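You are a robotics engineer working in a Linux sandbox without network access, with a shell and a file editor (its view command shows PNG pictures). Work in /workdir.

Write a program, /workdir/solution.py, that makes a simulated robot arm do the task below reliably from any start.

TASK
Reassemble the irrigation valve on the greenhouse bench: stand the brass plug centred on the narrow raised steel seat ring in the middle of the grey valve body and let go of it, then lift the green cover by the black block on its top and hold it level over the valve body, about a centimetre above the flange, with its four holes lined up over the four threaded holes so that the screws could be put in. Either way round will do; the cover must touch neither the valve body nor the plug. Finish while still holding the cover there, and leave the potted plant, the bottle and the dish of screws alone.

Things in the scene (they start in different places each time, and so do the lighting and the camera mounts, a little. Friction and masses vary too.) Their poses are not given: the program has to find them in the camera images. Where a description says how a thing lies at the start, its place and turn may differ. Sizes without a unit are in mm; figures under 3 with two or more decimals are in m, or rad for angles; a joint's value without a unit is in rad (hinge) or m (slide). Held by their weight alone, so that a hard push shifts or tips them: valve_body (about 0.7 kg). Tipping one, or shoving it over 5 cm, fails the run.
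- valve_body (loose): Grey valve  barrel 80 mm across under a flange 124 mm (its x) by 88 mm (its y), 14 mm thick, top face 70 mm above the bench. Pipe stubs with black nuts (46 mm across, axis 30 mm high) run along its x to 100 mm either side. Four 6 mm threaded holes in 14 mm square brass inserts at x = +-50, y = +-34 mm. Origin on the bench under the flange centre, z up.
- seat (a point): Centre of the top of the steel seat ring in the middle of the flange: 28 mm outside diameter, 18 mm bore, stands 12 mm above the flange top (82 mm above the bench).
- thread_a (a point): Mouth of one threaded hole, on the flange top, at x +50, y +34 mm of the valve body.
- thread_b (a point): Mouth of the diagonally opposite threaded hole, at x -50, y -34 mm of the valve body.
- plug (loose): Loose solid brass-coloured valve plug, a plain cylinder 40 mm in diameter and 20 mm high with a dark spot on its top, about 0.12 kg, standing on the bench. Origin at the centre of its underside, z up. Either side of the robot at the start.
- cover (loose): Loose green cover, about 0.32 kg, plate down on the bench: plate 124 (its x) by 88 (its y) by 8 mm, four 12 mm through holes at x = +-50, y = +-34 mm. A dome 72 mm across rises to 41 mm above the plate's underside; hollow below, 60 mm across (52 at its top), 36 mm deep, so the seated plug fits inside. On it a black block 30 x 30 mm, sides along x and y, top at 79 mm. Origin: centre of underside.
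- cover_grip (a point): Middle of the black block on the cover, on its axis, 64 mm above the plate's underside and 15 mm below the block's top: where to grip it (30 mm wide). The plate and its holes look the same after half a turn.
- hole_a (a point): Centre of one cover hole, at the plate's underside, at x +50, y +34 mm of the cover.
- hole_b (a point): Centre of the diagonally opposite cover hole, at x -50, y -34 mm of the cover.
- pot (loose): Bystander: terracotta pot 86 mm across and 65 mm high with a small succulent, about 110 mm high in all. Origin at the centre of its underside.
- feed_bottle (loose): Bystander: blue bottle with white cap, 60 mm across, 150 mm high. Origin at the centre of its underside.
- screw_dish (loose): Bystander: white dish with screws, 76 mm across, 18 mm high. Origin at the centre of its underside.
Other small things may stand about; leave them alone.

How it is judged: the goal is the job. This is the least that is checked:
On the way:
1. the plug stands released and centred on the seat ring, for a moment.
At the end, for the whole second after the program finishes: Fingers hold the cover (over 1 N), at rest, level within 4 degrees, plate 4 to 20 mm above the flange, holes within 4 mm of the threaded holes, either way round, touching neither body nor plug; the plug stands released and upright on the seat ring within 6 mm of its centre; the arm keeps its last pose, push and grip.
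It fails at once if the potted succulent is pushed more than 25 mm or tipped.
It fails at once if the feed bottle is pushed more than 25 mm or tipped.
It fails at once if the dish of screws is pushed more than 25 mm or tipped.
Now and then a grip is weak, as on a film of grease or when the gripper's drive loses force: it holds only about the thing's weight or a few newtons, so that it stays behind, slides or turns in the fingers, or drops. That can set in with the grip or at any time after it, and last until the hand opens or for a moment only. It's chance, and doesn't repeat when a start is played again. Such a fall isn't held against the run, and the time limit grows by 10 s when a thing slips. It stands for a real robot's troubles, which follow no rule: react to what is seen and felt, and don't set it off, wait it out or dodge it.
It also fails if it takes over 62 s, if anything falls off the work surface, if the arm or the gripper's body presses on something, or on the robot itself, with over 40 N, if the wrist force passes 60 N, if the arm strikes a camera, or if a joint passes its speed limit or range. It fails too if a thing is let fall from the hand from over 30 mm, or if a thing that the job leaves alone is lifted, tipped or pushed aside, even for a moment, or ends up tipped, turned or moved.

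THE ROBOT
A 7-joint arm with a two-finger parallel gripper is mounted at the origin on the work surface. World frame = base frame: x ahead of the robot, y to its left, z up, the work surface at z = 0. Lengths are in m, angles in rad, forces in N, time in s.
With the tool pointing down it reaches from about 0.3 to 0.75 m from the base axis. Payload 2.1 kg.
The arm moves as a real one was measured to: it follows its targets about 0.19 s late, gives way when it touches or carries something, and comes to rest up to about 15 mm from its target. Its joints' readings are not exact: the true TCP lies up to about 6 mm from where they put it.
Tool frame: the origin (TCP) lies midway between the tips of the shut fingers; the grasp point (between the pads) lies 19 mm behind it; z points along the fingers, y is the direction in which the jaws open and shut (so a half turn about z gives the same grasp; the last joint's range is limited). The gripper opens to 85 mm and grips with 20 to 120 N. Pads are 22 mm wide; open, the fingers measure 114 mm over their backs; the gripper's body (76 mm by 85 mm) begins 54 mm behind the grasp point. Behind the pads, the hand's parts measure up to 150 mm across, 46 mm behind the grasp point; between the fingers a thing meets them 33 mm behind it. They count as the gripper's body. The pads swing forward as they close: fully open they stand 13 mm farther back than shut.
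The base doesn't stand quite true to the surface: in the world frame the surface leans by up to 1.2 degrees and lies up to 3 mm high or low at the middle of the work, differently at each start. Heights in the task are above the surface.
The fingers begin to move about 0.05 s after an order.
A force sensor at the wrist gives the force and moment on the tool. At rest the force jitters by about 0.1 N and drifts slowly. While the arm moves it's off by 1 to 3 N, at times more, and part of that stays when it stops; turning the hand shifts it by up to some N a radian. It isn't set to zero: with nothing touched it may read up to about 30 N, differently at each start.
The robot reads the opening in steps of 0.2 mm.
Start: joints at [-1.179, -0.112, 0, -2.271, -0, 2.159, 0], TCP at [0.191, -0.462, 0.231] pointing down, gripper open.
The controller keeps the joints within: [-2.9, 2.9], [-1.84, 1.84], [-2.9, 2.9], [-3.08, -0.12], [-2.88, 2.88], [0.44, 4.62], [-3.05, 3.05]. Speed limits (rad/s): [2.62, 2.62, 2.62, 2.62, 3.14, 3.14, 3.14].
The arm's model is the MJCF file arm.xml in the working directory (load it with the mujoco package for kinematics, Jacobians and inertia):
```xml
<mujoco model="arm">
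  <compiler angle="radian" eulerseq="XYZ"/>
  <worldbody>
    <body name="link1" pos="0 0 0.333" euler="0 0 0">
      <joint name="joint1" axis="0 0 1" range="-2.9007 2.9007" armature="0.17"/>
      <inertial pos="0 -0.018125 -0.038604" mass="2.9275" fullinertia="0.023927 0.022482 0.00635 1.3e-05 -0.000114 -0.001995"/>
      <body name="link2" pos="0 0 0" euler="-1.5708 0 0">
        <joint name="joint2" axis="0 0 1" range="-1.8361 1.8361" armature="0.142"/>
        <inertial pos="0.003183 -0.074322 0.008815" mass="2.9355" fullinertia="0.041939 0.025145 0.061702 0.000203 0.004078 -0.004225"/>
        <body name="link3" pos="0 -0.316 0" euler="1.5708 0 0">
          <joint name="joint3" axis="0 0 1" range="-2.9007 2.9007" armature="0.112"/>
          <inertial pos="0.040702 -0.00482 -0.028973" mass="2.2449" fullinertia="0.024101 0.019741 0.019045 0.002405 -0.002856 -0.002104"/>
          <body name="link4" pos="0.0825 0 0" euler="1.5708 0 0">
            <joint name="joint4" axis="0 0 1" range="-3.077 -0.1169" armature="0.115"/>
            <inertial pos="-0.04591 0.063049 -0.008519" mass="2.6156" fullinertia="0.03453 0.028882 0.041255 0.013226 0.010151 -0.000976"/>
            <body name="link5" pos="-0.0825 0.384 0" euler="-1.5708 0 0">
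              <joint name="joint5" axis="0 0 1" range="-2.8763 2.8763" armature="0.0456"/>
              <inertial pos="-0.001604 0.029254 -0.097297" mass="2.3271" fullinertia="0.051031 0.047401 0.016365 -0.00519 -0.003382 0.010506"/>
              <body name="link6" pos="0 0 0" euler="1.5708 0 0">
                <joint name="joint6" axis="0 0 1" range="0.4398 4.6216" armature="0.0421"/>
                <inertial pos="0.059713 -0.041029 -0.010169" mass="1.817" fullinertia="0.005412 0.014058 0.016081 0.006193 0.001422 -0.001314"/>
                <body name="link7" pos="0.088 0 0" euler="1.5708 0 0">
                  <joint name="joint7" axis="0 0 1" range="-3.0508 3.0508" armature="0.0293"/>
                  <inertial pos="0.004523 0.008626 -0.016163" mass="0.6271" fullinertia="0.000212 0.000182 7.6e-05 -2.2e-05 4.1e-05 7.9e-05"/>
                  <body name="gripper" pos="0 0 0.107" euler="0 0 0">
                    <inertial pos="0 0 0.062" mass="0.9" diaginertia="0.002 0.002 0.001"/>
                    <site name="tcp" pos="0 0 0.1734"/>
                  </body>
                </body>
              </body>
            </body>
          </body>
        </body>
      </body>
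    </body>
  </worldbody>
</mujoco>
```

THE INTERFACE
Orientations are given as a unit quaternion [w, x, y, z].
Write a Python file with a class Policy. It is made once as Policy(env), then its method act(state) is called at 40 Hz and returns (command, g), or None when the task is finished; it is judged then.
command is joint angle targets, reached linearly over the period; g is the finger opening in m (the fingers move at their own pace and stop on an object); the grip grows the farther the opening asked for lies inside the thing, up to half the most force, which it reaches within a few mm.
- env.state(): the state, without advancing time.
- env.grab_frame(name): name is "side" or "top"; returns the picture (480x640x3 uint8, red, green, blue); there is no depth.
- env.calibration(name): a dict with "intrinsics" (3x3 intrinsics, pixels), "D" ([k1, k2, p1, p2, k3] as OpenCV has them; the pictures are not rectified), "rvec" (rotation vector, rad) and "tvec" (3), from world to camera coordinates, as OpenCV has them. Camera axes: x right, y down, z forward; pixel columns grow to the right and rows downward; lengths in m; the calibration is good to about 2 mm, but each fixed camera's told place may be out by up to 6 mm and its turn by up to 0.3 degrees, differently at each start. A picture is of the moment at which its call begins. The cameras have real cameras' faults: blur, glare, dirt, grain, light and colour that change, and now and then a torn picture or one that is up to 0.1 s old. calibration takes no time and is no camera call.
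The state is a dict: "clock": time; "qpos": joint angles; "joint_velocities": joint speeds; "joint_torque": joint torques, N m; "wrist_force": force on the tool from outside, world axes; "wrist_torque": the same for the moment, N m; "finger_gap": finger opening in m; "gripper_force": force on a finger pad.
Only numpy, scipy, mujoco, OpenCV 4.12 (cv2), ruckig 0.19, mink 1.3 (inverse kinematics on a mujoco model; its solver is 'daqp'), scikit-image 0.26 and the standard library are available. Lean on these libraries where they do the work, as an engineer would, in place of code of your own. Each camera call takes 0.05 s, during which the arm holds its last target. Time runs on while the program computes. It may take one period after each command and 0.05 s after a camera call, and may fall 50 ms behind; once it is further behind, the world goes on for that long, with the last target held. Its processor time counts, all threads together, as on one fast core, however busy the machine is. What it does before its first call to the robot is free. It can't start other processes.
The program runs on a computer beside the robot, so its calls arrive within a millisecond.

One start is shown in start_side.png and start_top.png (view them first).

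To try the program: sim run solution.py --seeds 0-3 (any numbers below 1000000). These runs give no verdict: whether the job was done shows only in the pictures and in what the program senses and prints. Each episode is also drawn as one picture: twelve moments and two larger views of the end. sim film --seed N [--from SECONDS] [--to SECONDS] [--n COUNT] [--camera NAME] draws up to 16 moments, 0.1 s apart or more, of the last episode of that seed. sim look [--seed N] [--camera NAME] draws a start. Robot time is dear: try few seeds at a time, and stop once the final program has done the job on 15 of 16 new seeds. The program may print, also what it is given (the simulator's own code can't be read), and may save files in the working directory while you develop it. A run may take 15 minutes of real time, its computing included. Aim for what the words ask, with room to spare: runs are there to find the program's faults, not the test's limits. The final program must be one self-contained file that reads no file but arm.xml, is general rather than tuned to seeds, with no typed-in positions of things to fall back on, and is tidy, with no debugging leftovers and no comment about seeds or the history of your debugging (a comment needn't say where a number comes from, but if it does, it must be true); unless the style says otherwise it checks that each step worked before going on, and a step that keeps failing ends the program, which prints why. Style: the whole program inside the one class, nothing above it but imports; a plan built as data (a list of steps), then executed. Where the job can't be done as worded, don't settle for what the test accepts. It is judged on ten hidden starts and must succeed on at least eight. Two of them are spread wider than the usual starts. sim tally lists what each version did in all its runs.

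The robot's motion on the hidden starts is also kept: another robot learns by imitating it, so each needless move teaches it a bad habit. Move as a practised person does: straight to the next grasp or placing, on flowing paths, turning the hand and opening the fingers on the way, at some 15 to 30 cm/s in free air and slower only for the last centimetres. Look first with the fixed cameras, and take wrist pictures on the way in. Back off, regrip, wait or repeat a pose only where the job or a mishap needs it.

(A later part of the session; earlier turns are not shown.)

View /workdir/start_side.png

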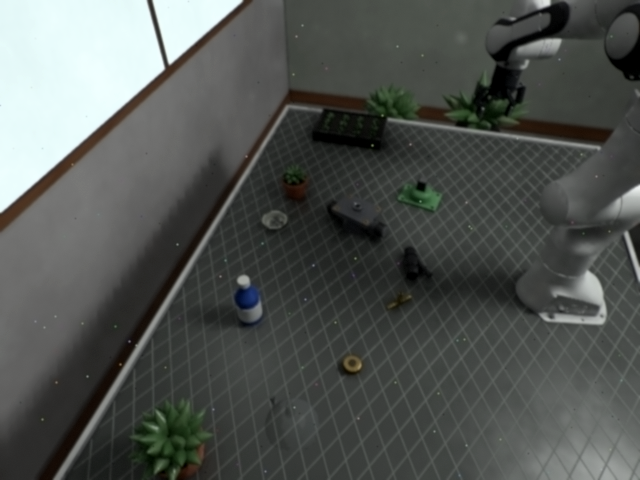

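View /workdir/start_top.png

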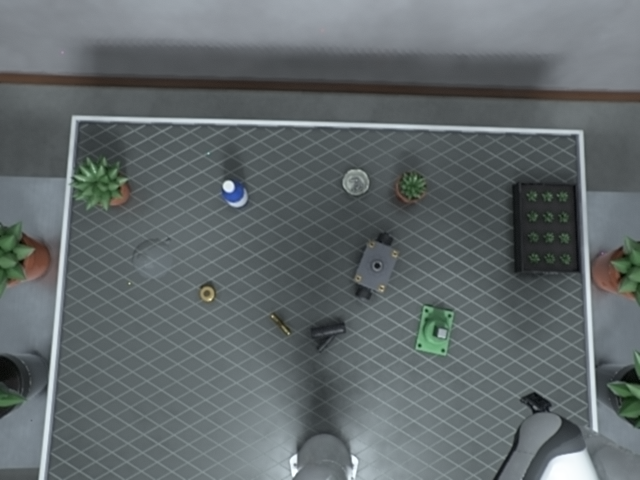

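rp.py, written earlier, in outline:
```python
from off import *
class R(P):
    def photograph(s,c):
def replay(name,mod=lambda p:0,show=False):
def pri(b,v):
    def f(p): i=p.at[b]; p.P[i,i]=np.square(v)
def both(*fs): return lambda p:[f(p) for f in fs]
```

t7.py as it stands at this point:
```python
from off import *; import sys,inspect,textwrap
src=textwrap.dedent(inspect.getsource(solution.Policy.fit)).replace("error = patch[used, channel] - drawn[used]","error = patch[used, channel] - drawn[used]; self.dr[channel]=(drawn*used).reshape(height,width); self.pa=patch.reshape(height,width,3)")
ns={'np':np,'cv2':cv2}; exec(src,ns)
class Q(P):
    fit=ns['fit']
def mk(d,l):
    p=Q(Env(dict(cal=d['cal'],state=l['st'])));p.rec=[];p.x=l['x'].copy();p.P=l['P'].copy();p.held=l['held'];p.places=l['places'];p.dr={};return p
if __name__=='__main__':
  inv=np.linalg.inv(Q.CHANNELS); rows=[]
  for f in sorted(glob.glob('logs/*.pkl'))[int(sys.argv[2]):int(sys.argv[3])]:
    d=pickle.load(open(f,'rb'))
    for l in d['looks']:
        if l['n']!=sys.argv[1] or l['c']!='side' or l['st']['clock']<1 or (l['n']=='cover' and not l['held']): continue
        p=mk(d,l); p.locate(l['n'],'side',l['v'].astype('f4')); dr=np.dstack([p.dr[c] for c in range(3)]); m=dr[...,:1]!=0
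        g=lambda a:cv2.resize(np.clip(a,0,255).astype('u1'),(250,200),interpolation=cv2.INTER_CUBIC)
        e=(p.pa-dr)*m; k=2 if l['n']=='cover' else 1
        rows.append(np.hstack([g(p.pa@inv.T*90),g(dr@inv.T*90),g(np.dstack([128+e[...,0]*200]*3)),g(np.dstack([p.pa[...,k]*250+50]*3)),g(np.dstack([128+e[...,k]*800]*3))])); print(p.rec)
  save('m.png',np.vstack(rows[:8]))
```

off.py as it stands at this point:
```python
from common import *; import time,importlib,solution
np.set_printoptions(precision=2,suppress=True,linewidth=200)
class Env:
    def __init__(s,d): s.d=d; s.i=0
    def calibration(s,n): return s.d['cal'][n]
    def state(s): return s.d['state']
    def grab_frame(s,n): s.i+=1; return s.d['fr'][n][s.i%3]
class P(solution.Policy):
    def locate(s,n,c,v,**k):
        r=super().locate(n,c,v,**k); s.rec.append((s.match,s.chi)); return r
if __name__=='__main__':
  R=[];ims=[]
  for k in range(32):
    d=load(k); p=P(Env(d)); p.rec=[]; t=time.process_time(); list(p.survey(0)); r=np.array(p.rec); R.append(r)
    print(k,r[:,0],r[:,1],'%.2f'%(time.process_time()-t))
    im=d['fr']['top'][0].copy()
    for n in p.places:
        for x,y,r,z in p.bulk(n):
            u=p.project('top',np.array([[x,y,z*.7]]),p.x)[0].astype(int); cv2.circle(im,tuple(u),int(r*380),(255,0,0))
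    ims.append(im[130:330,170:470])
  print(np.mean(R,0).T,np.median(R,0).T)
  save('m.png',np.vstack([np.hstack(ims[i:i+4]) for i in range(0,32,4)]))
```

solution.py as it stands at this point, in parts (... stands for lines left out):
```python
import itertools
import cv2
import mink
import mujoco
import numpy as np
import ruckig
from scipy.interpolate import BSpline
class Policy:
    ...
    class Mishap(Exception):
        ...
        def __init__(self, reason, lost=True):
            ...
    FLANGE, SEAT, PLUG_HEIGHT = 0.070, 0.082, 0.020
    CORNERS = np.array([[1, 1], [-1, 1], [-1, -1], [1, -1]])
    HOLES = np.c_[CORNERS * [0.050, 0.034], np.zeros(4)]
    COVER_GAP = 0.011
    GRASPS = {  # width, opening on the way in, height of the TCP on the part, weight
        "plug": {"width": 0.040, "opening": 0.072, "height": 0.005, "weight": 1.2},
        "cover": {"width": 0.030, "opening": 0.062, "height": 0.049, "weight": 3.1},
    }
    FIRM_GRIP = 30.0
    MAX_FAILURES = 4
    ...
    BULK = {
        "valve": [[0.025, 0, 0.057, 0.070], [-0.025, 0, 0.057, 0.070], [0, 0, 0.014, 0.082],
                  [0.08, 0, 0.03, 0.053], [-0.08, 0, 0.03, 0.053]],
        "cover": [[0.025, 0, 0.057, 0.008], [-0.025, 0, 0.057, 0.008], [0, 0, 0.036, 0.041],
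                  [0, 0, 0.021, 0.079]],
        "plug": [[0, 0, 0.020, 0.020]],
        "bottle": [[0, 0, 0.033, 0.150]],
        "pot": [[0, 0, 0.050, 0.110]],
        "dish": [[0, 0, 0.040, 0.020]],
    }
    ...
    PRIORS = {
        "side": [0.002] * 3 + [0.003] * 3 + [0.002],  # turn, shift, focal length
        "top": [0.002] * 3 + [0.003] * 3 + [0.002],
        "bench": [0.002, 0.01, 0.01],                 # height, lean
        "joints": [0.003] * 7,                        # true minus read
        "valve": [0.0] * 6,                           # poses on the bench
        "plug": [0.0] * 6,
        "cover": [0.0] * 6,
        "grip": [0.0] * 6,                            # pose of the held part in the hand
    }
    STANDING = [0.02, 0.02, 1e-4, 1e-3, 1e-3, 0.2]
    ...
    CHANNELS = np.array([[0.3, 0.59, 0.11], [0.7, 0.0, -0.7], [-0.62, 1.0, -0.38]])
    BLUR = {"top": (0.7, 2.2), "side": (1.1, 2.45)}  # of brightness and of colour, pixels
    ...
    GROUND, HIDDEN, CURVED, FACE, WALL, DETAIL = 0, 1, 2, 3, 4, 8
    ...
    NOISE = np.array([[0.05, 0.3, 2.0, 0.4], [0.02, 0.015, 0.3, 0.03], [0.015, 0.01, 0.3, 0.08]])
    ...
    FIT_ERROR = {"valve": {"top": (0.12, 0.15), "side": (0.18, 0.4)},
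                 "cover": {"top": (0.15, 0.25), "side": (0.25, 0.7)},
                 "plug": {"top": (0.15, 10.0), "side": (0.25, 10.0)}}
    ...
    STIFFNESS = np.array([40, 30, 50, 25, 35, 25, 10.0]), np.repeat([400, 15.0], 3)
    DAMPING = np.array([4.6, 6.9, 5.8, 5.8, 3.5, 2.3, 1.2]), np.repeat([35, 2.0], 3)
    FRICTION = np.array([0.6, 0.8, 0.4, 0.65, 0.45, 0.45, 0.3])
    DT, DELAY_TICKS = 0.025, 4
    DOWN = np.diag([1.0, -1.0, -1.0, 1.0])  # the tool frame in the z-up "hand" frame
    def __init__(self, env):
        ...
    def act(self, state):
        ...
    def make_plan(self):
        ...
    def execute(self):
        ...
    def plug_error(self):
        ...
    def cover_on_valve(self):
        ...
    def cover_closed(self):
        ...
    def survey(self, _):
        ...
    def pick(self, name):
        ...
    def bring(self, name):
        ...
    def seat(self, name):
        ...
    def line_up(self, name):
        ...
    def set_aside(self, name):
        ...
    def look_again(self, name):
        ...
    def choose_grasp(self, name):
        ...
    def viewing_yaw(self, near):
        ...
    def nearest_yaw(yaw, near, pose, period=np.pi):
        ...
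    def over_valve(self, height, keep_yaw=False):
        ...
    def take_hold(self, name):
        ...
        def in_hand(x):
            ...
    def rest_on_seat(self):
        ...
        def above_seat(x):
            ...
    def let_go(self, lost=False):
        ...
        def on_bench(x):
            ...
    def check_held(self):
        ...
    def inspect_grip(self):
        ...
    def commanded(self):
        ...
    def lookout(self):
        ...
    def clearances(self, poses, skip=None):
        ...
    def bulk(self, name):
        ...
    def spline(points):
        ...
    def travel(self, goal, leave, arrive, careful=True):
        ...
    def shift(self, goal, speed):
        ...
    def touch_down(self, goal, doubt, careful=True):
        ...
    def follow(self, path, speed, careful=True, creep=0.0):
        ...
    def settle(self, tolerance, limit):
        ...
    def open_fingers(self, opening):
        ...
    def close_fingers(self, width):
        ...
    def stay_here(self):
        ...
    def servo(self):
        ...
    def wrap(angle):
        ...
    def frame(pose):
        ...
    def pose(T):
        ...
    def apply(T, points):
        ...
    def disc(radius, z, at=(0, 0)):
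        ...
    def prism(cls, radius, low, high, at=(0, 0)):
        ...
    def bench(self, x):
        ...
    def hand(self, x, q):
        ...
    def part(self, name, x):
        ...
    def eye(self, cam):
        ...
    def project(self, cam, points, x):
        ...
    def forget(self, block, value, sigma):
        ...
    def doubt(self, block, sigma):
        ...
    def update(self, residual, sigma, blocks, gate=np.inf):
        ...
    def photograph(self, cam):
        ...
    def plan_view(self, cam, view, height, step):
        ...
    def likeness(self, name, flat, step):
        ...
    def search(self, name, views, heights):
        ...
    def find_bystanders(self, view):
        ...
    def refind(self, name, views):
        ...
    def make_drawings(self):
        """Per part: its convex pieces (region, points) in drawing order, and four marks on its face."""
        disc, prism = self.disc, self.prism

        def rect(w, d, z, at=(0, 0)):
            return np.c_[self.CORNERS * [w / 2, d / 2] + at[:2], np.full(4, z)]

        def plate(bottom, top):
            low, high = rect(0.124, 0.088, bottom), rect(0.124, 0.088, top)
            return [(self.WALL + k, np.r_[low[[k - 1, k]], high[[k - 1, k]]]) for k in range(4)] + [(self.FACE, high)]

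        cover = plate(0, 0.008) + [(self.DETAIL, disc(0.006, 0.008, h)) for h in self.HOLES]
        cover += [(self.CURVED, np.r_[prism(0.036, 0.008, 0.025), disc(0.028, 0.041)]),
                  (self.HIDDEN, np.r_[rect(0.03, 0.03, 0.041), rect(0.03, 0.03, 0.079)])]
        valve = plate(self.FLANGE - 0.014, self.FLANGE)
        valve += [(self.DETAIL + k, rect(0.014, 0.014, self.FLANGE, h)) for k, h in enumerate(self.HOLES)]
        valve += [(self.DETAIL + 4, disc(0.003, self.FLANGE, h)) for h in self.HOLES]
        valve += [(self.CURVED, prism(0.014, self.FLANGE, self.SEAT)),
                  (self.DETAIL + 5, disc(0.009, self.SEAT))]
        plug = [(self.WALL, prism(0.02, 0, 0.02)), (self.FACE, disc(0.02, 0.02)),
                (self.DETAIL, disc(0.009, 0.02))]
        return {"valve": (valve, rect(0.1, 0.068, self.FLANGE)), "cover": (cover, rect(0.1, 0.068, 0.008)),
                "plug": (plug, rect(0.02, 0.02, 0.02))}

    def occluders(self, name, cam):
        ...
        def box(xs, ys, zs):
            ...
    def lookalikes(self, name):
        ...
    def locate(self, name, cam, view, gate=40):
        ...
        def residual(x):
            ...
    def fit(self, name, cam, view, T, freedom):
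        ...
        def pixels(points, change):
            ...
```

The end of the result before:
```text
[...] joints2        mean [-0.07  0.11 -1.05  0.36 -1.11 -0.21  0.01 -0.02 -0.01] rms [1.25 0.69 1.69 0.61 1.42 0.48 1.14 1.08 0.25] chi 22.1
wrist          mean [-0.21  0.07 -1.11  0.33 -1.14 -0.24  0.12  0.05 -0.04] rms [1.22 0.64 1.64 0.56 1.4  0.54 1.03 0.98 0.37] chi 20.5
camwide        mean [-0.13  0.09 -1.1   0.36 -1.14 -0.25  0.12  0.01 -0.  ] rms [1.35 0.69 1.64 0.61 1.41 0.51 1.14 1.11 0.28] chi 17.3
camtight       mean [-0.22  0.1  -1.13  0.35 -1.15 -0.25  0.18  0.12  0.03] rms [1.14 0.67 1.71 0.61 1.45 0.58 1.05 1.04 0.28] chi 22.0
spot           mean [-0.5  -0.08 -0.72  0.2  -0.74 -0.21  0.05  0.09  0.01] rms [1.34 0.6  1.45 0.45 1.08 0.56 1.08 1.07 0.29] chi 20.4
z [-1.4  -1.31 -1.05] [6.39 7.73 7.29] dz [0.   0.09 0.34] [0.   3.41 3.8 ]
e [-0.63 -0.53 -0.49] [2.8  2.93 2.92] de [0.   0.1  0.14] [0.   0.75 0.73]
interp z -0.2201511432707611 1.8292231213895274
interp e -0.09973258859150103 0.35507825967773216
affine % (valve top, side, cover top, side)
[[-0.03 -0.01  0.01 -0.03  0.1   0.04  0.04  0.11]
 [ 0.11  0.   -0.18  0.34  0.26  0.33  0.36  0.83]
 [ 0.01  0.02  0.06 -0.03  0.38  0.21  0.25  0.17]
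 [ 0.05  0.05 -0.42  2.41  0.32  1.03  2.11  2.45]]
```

```bash
cd /workdir; sed -i 's/(self.DETAIL, disc(0.009, 0.02))\]/(self.DETAIL, disc(0.009, 0.021))]/' solution.py; cat > t14.py <<'E'
from rp import *
import copy
def fe(n,c,v):
    def f(p): p.FIT_ERROR=copy.deepcopy(p.FIT_ERROR); p.FIT_ERROR[n][c]=v
    return f
def skip(n,c,when):
    def f(p):
        o=p.locate
        def l(a,b,v,**k):
            if (a,b)==(n,c) and when(p): p.rec.append((1,0)); return True
            return o(a,b,v,**k)
        p.locate=l
    return f
replay('base',show=True)
replay('no cov start',skip('cover','side',lambda p:p.state['clock']<.5))
replay('no cov grasp',skip('cover','side',lambda p:p.state['clock']>.5 and not p.held))
replay('no cov both',skip('cover','side',lambda p:not p.held),True)
replay('no plug start',skip('plug','side',lambda p:p.state['clock']<.5))
replay('shape off',fe('cover','side',(.25,3)))
def nz(k,v):
    def f(p): p.NOISE=p.NOISE.copy(); p.NOISE[k]=v
    return f
replay('lum',nz((slice(1,3),0),.08)); replay('chroma',nz((0,0),.3))
def k1(c,v):
    def f(p): p.cameras=copy.deepcopy(p.cameras); p.cameras[c]['D'][0]+=v
    return f
for c in('side','top'):
  for v in(-.02,.02): replay('k1 %s %g'%(c,v),k1(c,v))
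E
OMP_NUM_THREADS=1 python t14.py
```

```text
[[-0.78 -0.16  0.65  0.41 -0.15  0.1  -1.75 -0.51  0.49]
 [ 2.18 -1.07 -0.01 -0.37  0.14  0.62 -1.13 -1.72  0.25]
 [-1.56  0.47 -0.46 -0.16 -0.5  -0.39  1.72  0.09 -0.43]
 [-2.42  0.08 -2.03  0.56 -1.34 -1.03  0.62  0.99 -0.15]
 [ 0.07  0.57 -0.55  0.71 -0.11  0.35  0.75  0.49 -0.25]
 [-0.75 -1.03 -1.13 -0.4  -1.36 -0.18 -0.69 -0.37  0.05]
 [-0.51  0.33  1.27  0.3   0.16 -0.3   0.14 -0.25  0.26]
 [-1.01 -0.05 -2.88  0.36 -2.11 -0.83  0.51  2.18 -0.15]]
[[ 0.01  4.3   0.57  2.91  0.11  2.19  2.7   0.74  1.57 11.59  1.28]
 [ 0.01  0.14  0.06  4.6   0.    3.92  0.81  0.14  1.21  3.55  0.51]
 [ 0.01  0.69  0.17  3.34  0.05  0.01  0.17  1.5   5.8   5.33  1.31]
 [ 0.01  2.37  0.56  4.58  0.33  1.13  3.8   0.49  2.44  0.92  0.49]
 [ 0.01  0.64  0.15  4.64  0.05  0.75  3.36  0.05  2.71  7.14  1.06]
 [ 0.03  0.82  0.06  1.04  0.01  1.88  1.27  0.15 19.19  2.17  2.12]
 [ 0.03  1.17  0.3   0.3   0.23  0.6   2.2   1.92  2.93  3.    1.88]
 [ 0.01  1.62  0.28  1.25  0.21  2.33  3.58  0.74  1.29  5.46  1.46]]
base           mean [-0.6  -0.11 -0.64  0.18 -0.66 -0.21  0.02  0.11  0.01] rms [1.39 0.6  1.43 0.44 1.03 0.56 1.06 1.08 0.29] chi 20.1
no cov start   mean [-1.2   0.33 -1.37  0.15 -0.85 -0.43  0.23  0.36  0.09] rms [3.07 1.46 3.   0.49 1.34 1.07 1.32 1.55 0.31] chi 19.9
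no cov grasp   mean [-0.6  -0.11 -0.64  0.18 -0.66 -0.17  0.14  0.08  0.01] rms [1.39 0.6  1.43 0.44 1.03 0.57 0.93 1.05 0.29] chi 15.6
[[-0.41 -0.27  0.61  0.29 -0.24 -0.05 -2.63 -1.56  0.55]
 [ 2.74 -1.18 -0.07 -0.49  0.11  0.63 -1.3  -2.03  0.21]
 [-1.42  0.27 -0.41 -0.34 -0.48 -0.57  1.33 -0.47 -0.34]
 [-7.95  3.7  -7.75  0.45 -2.74 -2.62  1.65  2.98  0.29]
 [-0.16  0.87 -0.38  1.    0.07  0.51  1.13  0.54 -0.2 ]
 [-0.8  -0.92 -1.18 -0.29 -1.4  -0.01 -0.72 -0.47 -0.  ]
 [-0.38  0.39  1.14  0.36  0.04 -0.25  0.36 -0.16  0.24]
 [-1.22 -0.22 -2.94  0.2  -2.16 -0.64  0.3   1.73 -0.17]]
[[ 0.01  4.3   0.57  0.    0.1   2.27  2.95  0.92  0.    6.5   0.64]
 [ 0.01  0.14  0.06  0.    0.    4.77  0.72  0.12  0.    2.95  0.93]
 [ 0.01  0.69  0.17  0.    0.04  0.1   0.2   1.46  0.    3.97  1.3 ]
 [ 0.01  2.37  0.56  0.    0.04 11.38  4.35  8.29  0.    8.3   0.37]
 [ 0.01  0.64  0.15  0.    0.05  0.53  2.68  0.05  0.    6.78  1.31]
 [ 0.03  0.82  0.06  0.    0.02  2.39  1.37  0.14  0.    1.22  1.82]
 [ 0.03  1.17  0.3   0.    0.22  0.54  2.24  1.91  0.    3.73  2.23]
 [ 0.01  1.62  0.28  0.    0.2   1.85  3.55  0.74  0.    5.72  1.05]]
no cov both    mean [-1.2   0.33 -1.37  0.15 -0.85 -0.38  0.02  0.07  0.07] rms [3.07 1.46 3.   0.49 1.34 1.02 1.37 1.55 0.29] chi 14.9
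no plug start  mean [-0.58 -0.15 -0.64  0.14 -0.66 -0.26  0.03  0.1   0.03] rms [1.96 0.65 1.53 0.48 1.16 0.63 1.08 1.21 0.3 ] chi 18.6
shape off      mean [-0.59 -0.11 -0.64  0.17 -0.66 -0.19 -0.01  0.03 -0.08] rms [1.38 0.6  1.42 0.44 1.03 0.57 1.02 1.13 0.19] chi 14.5
lum            mean [-0.47  0.75 -1.65  1.12 -1.72 -0.24 -0.09  0.24  0.05] rms [1.29 2.7  3.75 2.87 3.76 0.74 1.02 1.23 0.26] chi 22.8
chroma         mean [-0.66  0.02 -0.78  0.33 -1.25 -0.27  0.25 -0.21 -0.01] rms [1.22 0.52 1.66 0.52 1.73 0.61 1.26 1.13 0.36] chi 25.5
k1 side -0.02  mean [-0.55 -0.1  -0.68  0.2  -0.7  -0.22  0.02  0.1   0.01] rms [1.43 0.6  1.42 0.44 1.05 0.58 1.11 1.12 0.29] chi 20.0
k1 side 0.02   mean [-0.66 -0.15 -0.62  0.13 -0.64 -0.22  0.04  0.14  0.  ] rms [1.35 0.67 1.45 0.48 1.04 0.53 1.09 1.08 0.29] chi 20.8
k1 top -0.02   mean [-0.77 -0.14 -0.7   0.13 -0.71 -0.23  0.09  0.21  0.01] rms [1.4  0.61 1.42 0.43 1.06 0.54 1.   1.03 0.3 ] chi 20.5
k1 top 0.02    mean [-0.44 -0.09 -0.61  0.21 -0.65 -0.19 -0.03  0.02  0.01] rms [1.51 0.63 1.46 0.48 1.04 0.56 1.2  1.19 0.29] chi 20.1
```

```bash
cd /workdir; cat > t15.py <<'E'
from t7 import *
import collections
DS=[pickle.load(open(f,'rb')) for f in sorted(glob.glob('logs/*.pkl'))[:8]]
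def conv(mod=lambda p:0):
  R=collections.defaultdict(list); t=time.process_time(); N=0
  for d in DS:
    for l in d['looks']:
        p=mk(d,l); mod(p); n,c=l['n'],l['c']; v=l['v'].astype('f4'); mm=p.drawings[n][1]
        fr=np.array([.01,.01,1e-4,.03,.03,.05]) if n=='cover' else np.array([.01,.01,1e-4,.001,.001,.1 if n=='valve' else .001])
        T,m=p.fit(n,c,v,p.part(n,p.x),fr); T,m=p.fit(n,c,v,T,fr); u=p.project(c,p.apply(T,mm),p.x).mean(0); row=[]
        for r in(.003,.012):
            e=[]
            for a in (0.3,1.9,3.4,5.):
                T0=T.copy(); T0[:2,3]+=r*np.array([np.cos(a),np.sin(a)]); T2,m=p.fit(n,c,v,T0,fr); N+=1
                e.append(np.linalg.norm(p.project(c,p.apply(T2,mm),p.x).mean(0)-u))
            row+=[np.mean(e),max(e)]
        R[n,c,l['held'] is not None].append(row)
  for k,r in R.items(): r=np.array(r); print(k,'3mm mean %.2f max %.2f | 12mm mean %.2f max %.2f'%(r[:,0].mean(),r[:,1].max(),r[:,2].mean(),r[:,3].max()))
  print('ms/fit',(time.process_time()-t)/N*800)
if __name__=='__main__': conv()
E
OMP_NUM_THREADS=1 python t15.py; grep -n "def fit" -A 95 solution.py
```

```text
('valve', 'top', False) 3mm mean 0.01 max 0.03 | 12mm mean 0.02 max 0.10
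('valve', 'side', False) 3mm mean 0.02 max 0.06 | 12mm mean 0.04 max 0.18
('cover', 'top', False) 3mm mean 0.02 max 0.05 | 12mm mean 0.04 max 0.10
('cover', 'side', False) 3mm mean 0.08 max 0.93 | 12mm mean 0.11 max 2.44
('plug', 'top', False) 3mm mean 0.01 max 0.04 | 12mm mean 0.86 max 4.47
('plug', 'side', False) 3mm mean 0.04 max 0.97 | 12mm mean 1.01 max 5.77
('plug', 'side', True) 3mm mean 0.09 max 0.32 | 12mm mean 1.38 max 5.18
('cover', 'side', True) 3mm mean 0.03 max 0.13 | 12mm mean 0.10 max 1.07
ms/fit 15.745217769318181
832:    def fit(self, name, cam, view, T, freedom):
833-        """Gauss-Newton fit of a part's blurred drawing to a view, starting from frame T.
834-
835-        The regions' colours are solved for as well, so the lighting does not matter.
836-        Returns the frame and the correlation of the part's own colour with the picture.
837-        """
838-        pieces, marks = self.drawings[name]
839-        points = np.concatenate([p for _, p in pieces])
840-        cuts = np.cumsum([len(p) for _, p in pieces])[:-1]
841-        count, fine = max(region for region, _ in pieces) + 1, 4
842-
843-        def pixels(points, change):
844-            return self.project(cam, self.apply(T @ self.frame(change), points), self.x)
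845-
846-        change = np.zeros(6)
847-        outline = pixels(points, change)
848-        low = np.maximum(outline.min(0).astype(int) - 9, 0)
849-        high = np.minimum(outline.max(0).astype(int) + 10, [640, 480])
850-        width, height = high - low
851-        if min(width, height) < 20:
852-            return T, 0.0
853-        patch = view[low[1]:high[1], low[0]:high[0]].reshape(-1, 3)
854-        grid = np.c_[np.mgrid[:height, :width][::-1].reshape(2, -1).T + low, np.ones(len(patch))]
855-        u, v = ((grid[:, :2] - outline.mean(0)) / np.ptp(outline, axis=0)).T
856-        cell = (np.arange(height * fine)[:, None] // fine * width + np.arange(width * fine) // fine) * count
857-        hidden = [self.project(cam, shape, self.x) for shape in self.occluders(name, cam)]
858-        behind = [(self.HIDDEN, self.project(cam, shape, self.x)) for shape in self.lookalikes(name)]
859-        trust, shade = np.ones_like(patch), np.ones(len(patch))
860-        walls = slice(self.WALL, self.DETAIL)
861-
862-        for iteration in range(12):
863-            polygons = list(zip([region for region, _ in pieces], np.split(pixels(points, change), cuts)))
864-            if name != "plug":
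865-                polygons[:4] = sorted(polygons[:4], key=lambda wall: wall[1][:, 1].mean())
866-            labels = np.zeros(cell.shape, np.uint8)
867-            seen = pixels(marks, change)
868-            drift = (seen - pixels(marks, np.zeros(6))).mean(0) * (name == self.held)
869-            for region, polygon in behind + polygons + [(self.HIDDEN, shape + drift) for shape in hidden]:
870-                corners = np.round(((polygon - low + 0.5) * fine - 0.5) * 16).astype(np.int32)
871-                cv2.fillConvexPoly(labels, cv2.convexHull(corners), region, shift=4)
872-            shares = np.bincount((cell + labels).ravel(), minlength=len(patch) * count) / fine ** 2
873-            shares = shares.astype(np.float32).reshape(height, width, count)
874-            blurred = [cv2.GaussianBlur(shares, (0, 0), b).reshape(-1, count) for b in self.BLUR[cam]]
875-            used = (blurred[1][:, self.FACE:].sum(1) > 0.02) & (blurred[0][:, self.HIDDEN] < 0.3)
876-            if used.sum() < 100:
877-                return T, 0.0
878-
879-            motion = np.stack([(pixels(marks, change + e) - seen) / 1e-5 for e in np.eye(6) * 1e-5], -1)
880-            flow = grid[used] @ np.linalg.lstsq(np.c_[seen, np.ones(4)], motion.reshape(4, 12), rcond=None)[0]
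881-            information = np.diag(1 / np.square(freedom))
882-            pull = -information @ change
883-            if iteration >= 1:
884-                plain = blurred[0][:, self.FACE] ** 12 * trust[:, 0] ** 2
885-                level = plain @ patch[:, 0] / (plain.sum() + 1e-6) + 1e-6
886-                lit, amount = (cv2.GaussianBlur(a.reshape(height, width), (0, 0), self.SH).ravel() + self.SP
887-                               for a in (plain * patch[:, 0] / level, plain))
888-                shade = lit / amount
889-            for channel, noise in enumerate(self.NOISE):
890-                # Walls are darker shades of the face; face and ground may be unevenly lit.
891-                share = blurred[channel > 0]
892-                basis = np.c_[share, share[:, 0] * u, share[:, 0] * v]
893-                basis[:, self.FACE] += 0.6 * share[:, walls].sum(1)
894-                basis[:, self.FACE:count] *= shade[:, None]
895-                ridge = np.r_[np.full(count, 0.01), np.full(2, 0.5 / noise[0] ** 2)]
896-                ridge[walls] = 0.5 / noise[0] ** 2
897-                sigma = np.sqrt(noise[0] ** 2 + np.square(share[used, :3] * noise[1:]).sum(1))
898-                weight, A = trust[used, channel] / sigma, basis[used]
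899-                weighted = A.T * weight ** 2
900-                solver = np.linalg.inv(weighted @ A + np.diag(ridge)) @ weighted
901-                drawn = basis @ (solver @ patch[used, channel])
902-                error = patch[used, channel] - drawn[used]
903-                gy, gx = (g.ravel()[used, None] for g in np.gradient(drawn.reshape(height, width)))
904-                J = -gx * flow[:, :6] - gy * flow[:, 6:]
905-                reduced = (J - A @ (solver @ J)).T * (weight / 3) ** 2
906-                information += reduced @ J
907-                pull += (J.T * (weight / 3) ** 2) @ error
908-                if iteration >= 2:
909-                    trust[used, channel] = 1 / np.hypot(1, error / sigma / 2.5)
910-                if channel == (2 if name == "cover" else 1):
911-                    match = np.corrcoef(drawn[used], patch[used, channel])[0, 1]
912-            step = np.linalg.solve(information, pull)
913-            change = change + step
914-            if iteration >= 3 and abs(motion @ step).max() < 0.06:
915-                break
916-        return T @ self.frame(change), match
```

```bash
cd /workdir; python - <<'E'
s=open('solution.py').read()
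def rep(a,b):
    global s
    assert s.count(a)==1,(s.count(a),a); s=s.replace(a,b)
rep("        for iteration in range(12):\n","        refined = 0\n        for iteration in range(18):\n")
rep("            if iteration >= 1:\n","            if refined >= 2:\n")
rep("""                ridge[walls] = 0.5 / noise[0] ** 2
""","""                ridge[walls] = 0.5 / noise[0] ** 2
                if name == "plug" and not refined:
                    basis[:, self.FACE] += 0.6 * share[:, self.DETAIL]
                    ridge[self.WALL:] = 1e6
""")
rep("""            for channel, noise in enumerate(self.NOISE):
""","""            for channel in range(3) if refined else (1, 2):
                noise = self.NOISE[channel]
""")
rep("if iteration >= 2:\n","if refined >= 2:\n")
rep("""            if iteration >= 3 and abs(motion @ step).max() < 0.06:
                break
""","""            moved = abs(motion @ step).max()
            if refined >= 3 and moved < 0.06:
                break
            refined += bool(refined or moved < 0.3 or iteration >= 7)
""")
rep("astype(int) - 9, 0)","astype(int) - 11, 0)");rep("astype(int) + 10, [","astype(int) + 12, [")
open('solution.py','w').write(s)
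E
OMP_NUM_THREADS=1 python t15.py; OMP_NUM_THREADS=1 python -c "
from rp import *
replay('base',show=True)"; wc solution.py; OMP_NUM_THREADS=1 python off.py | cut -c1-120
```

```text
('valve', 'top', False) 3mm mean 0.01 max 0.02 | 12mm mean 0.01 max 0.02
('valve', 'side', False) 3mm mean 0.02 max 0.06 | 12mm mean 0.02 max 0.06
('cover', 'top', False) 3mm mean 0.02 max 0.09 | 12mm mean 0.02 max 0.08
('cover', 'side', False) 3mm mean 0.08 max 1.08 | 12mm mean 0.08 max 1.15
('plug', 'top', False) 3mm mean 0.01 max 0.04 | 12mm mean 0.01 max 0.04
('plug', 'side', False) 3mm mean 0.04 max 0.97 | 12mm mean 0.16 max 3.89
('plug', 'side', True) 3mm mean 0.10 max 0.41 | 12mm mean 0.28 max 1.03
('cover', 'side', True) 3mm mean 0.03 max 0.31 | 12mm mean 0.07 max 1.27
ms/fit 20.979882228409092
[[-0.72 -0.15  0.61  0.35 -0.22  0.06 -1.7  -0.51  0.5 ]
 [ 2.21 -1.09 -0.04 -0.42  0.11  0.63 -1.03 -1.62  0.27]
 [-1.55  0.78 -0.38 -0.08 -0.3  -0.33  2.08 -0.18 -0.47]
 [-2.22  0.19 -2.05  0.66 -1.38 -1.    0.68  0.94 -0.17]
 [ 0.03  0.61 -0.56  0.74 -0.16  0.3   0.7   0.55 -0.22]
 [-0.81 -1.14 -1.16 -0.47 -1.4  -0.25 -0.73 -0.32  0.02]
 [-0.38  0.25  1.27  0.34  0.22 -0.29  0.25 -0.31  0.3 ]
 [-1.   -0.   -2.87  0.43 -2.09 -0.82  0.75  2.23 -0.11]]
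[[ 0.    4.39  0.56  3.23  0.11  2.51  3.09  0.84  1.59 11.79  1.15]
 [ 0.01  0.14  0.15  4.94  0.    3.38  0.79  0.14  1.17  3.63  0.52]
 [ 0.01  0.7   0.17  3.46  0.05  0.02  0.1   2.29  4.64  8.07  1.82]
 [ 0.01  2.38  0.54  4.62  0.34  1.32  3.7   0.46  2.39  0.97  0.54]
 [ 0.01  0.64  0.11  3.71  0.05  0.76  3.2   0.06  2.65  6.44  1.11]
 [ 0.03  0.85  0.08  1.02  0.02  1.91  1.33  0.18 20.13  2.28  2.18]
 [ 0.03  1.19  0.29  0.31  0.23  0.66  2.27  1.59  3.18  2.98  2.09]
 [ 0.01  1.62  0.2   1.25  0.21  2.34  3.41  0.73  1.5   6.16  1.16]]
base           mean [-0.56 -0.07 -0.65  0.19 -0.65 -0.21  0.13  0.1   0.02] rms [1.35 0.67 1.43 0.48 1.03 0.55 1.14 1.08 0.3 ] chi 20.6
  923  5483 47619 solution.py
0 [0.97 0.98 0.99 1.   1.   1.  ] [0.03 2.24 0.56 4.83 0.04 4.43] 0.18
1 [0.96 0.96 0.99 0.99 0.99 0.99] [0.02 1.61 0.15 2.29 0.02 5.99] 0.19
2 [0.99 0.98 0.99 1.   1.   1.  ] [0.01 2.44 0.68 4.15 0.35 1.59] 0.21
3 [0.99 0.89 0.98 0.99 1.   0.98] [0.01 0.7  0.14 4.95 0.05 0.95] 0.19
4 [0.96 0.92 0.98 0.99 1.   0.99] [0.01 0.69 0.19 2.95 0.04 0.03] 0.18
5 [0.95 0.98 0.98 0.99 0.99 0.99] [0.01 0.16 0.18 4.95 0.02 3.89] 0.22
6 [0.99 0.98 0.99 0.99 0.99 1.  ] [0.01 1.62 0.19 1.18 0.21 2.32] 0.20
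7 [0.96 0.94 0.95 1.   0.99 0.99] [0.   4.47 0.58 2.55 0.1  2.22] 0.23
8 [0.99 0.97 0.98 0.98 0.99 0.99] [0.03 0.87 0.16 0.6  0.01 2.26] 0.19
9 [0.98 0.97 0.99 0.99 1.   0.99] [0.02 1.21 0.3  0.35 0.22 0.63] 0.18
10 [0.99 0.97 0.99 0.99 0.98 1.  ] [0.01 2.65 0.17 0.86 0.25 6.72] 0.19
11 [0.99 0.98 0.98 0.99 1.   1.  ] [0.01 4.61 0.6  1.41 0.03 0.62] 0.19
12 [1.   0.96 0.99 0.97 1.   0.99] [0.01 0.49 0.25 4.55 0.03 5.67] 0.19
13 [0.98 0.95 0.99 0.99 0.99 0.99] [0.02 1.74 0.37 3.99 0.1  1.91] 0.18
14 [0.98 0.93 0.99 0.98 1.   1.  ] [0.   1.14 0.58 0.42 0.04 1.67] 0.20
15 [0.99 0.99 0.99 0.99 1.   1.  ] [0.01 1.4  0.4  3.31 0.04 2.72] 0.20
16 [0.99 0.99 0.91 0.99 1.   0.98] [0.   3.   0.51 5.61 0.11 1.06] 0.21
17 [0.98 0.96 0.99 1.   1.   0.99] [0.02 3.77 0.54 1.73 0.21 0.66] 0.18
18 [0.96 0.98 0.95 0.99 1.   0.99] [0.07 1.39 1.78 1.68 0.02 0.48] 0.20
19 [0.99 0.99 1.   0.98 0.98 0.99] [0.03 1.01 0.57 2.22 0.19 2.56] 0.21
20 [0.96 0.98 0.99 0.99 0.99 1.  ] [0.02 1.57 0.42 1.09 0.06 1.51] 0.18
21 [1.   0.97 0.99 0.98 0.98 0.99] [0.   2.82 0.15 5.35 0.02 2.82] 0.19
22 [0.99 0.99 0.96 0.99 1.   0.99] [0.01 0.8  0.04 2.62 0.05 1.31] 0.19
23 [1.   0.96 0.98 0.99 1.   0.98] [0.02 0.22 0.33 0.45 0.12 8.2 ] 0.20
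24 [0.99 0.96 0.99 0.99 1.   0.99] [0.   4.51 0.77 2.77 0.1  4.3 ] 0.19
25 [0.99 0.98 0.98 0.99 1.   1.  ] [0.02 0.54 0.74 7.25 0.16 0.81] 0.19
26 [0.95 0.98 0.99 0.96 0.99 0.99] [0.   4.17 0.41 1.85 0.09 1.3 ] 0.19
27 [1.   0.96 0.98 0.98 1.   1.  ] [0.01 4.26 0.23 6.01 0.1  0.01] 0.21
28 [1.   0.98 0.98 0.98 1.   1.  ] [ 0.01  0.36  0.42 17.67  0.06  0.76] 0.21
29 [0.99 0.99 0.99 0.99 0.99 1.  ] [0.03 1.95 2.55 0.73 0.28 0.21] 0.19
30 [0.96 0.97 0.99 0.96 0.99 1.  ] [0.05 3.72 0.19 3.58 0.1  0.69] 0.20
31 [0.98 0.99 0.99 0.98 1.   1.  ] [0.02 4.65 0.43 3.41 0.09 3.32] 0.17
[[0.98 0.97 0.98 0.99 0.99 0.99]
 [0.02 2.09 0.49 3.36 0.1  2.3 ]] [[0.99 0.98 0.99 0.99 1.   0.99]
 [0.01 1.62 0.41 2.7  0.09 1.63]]
```

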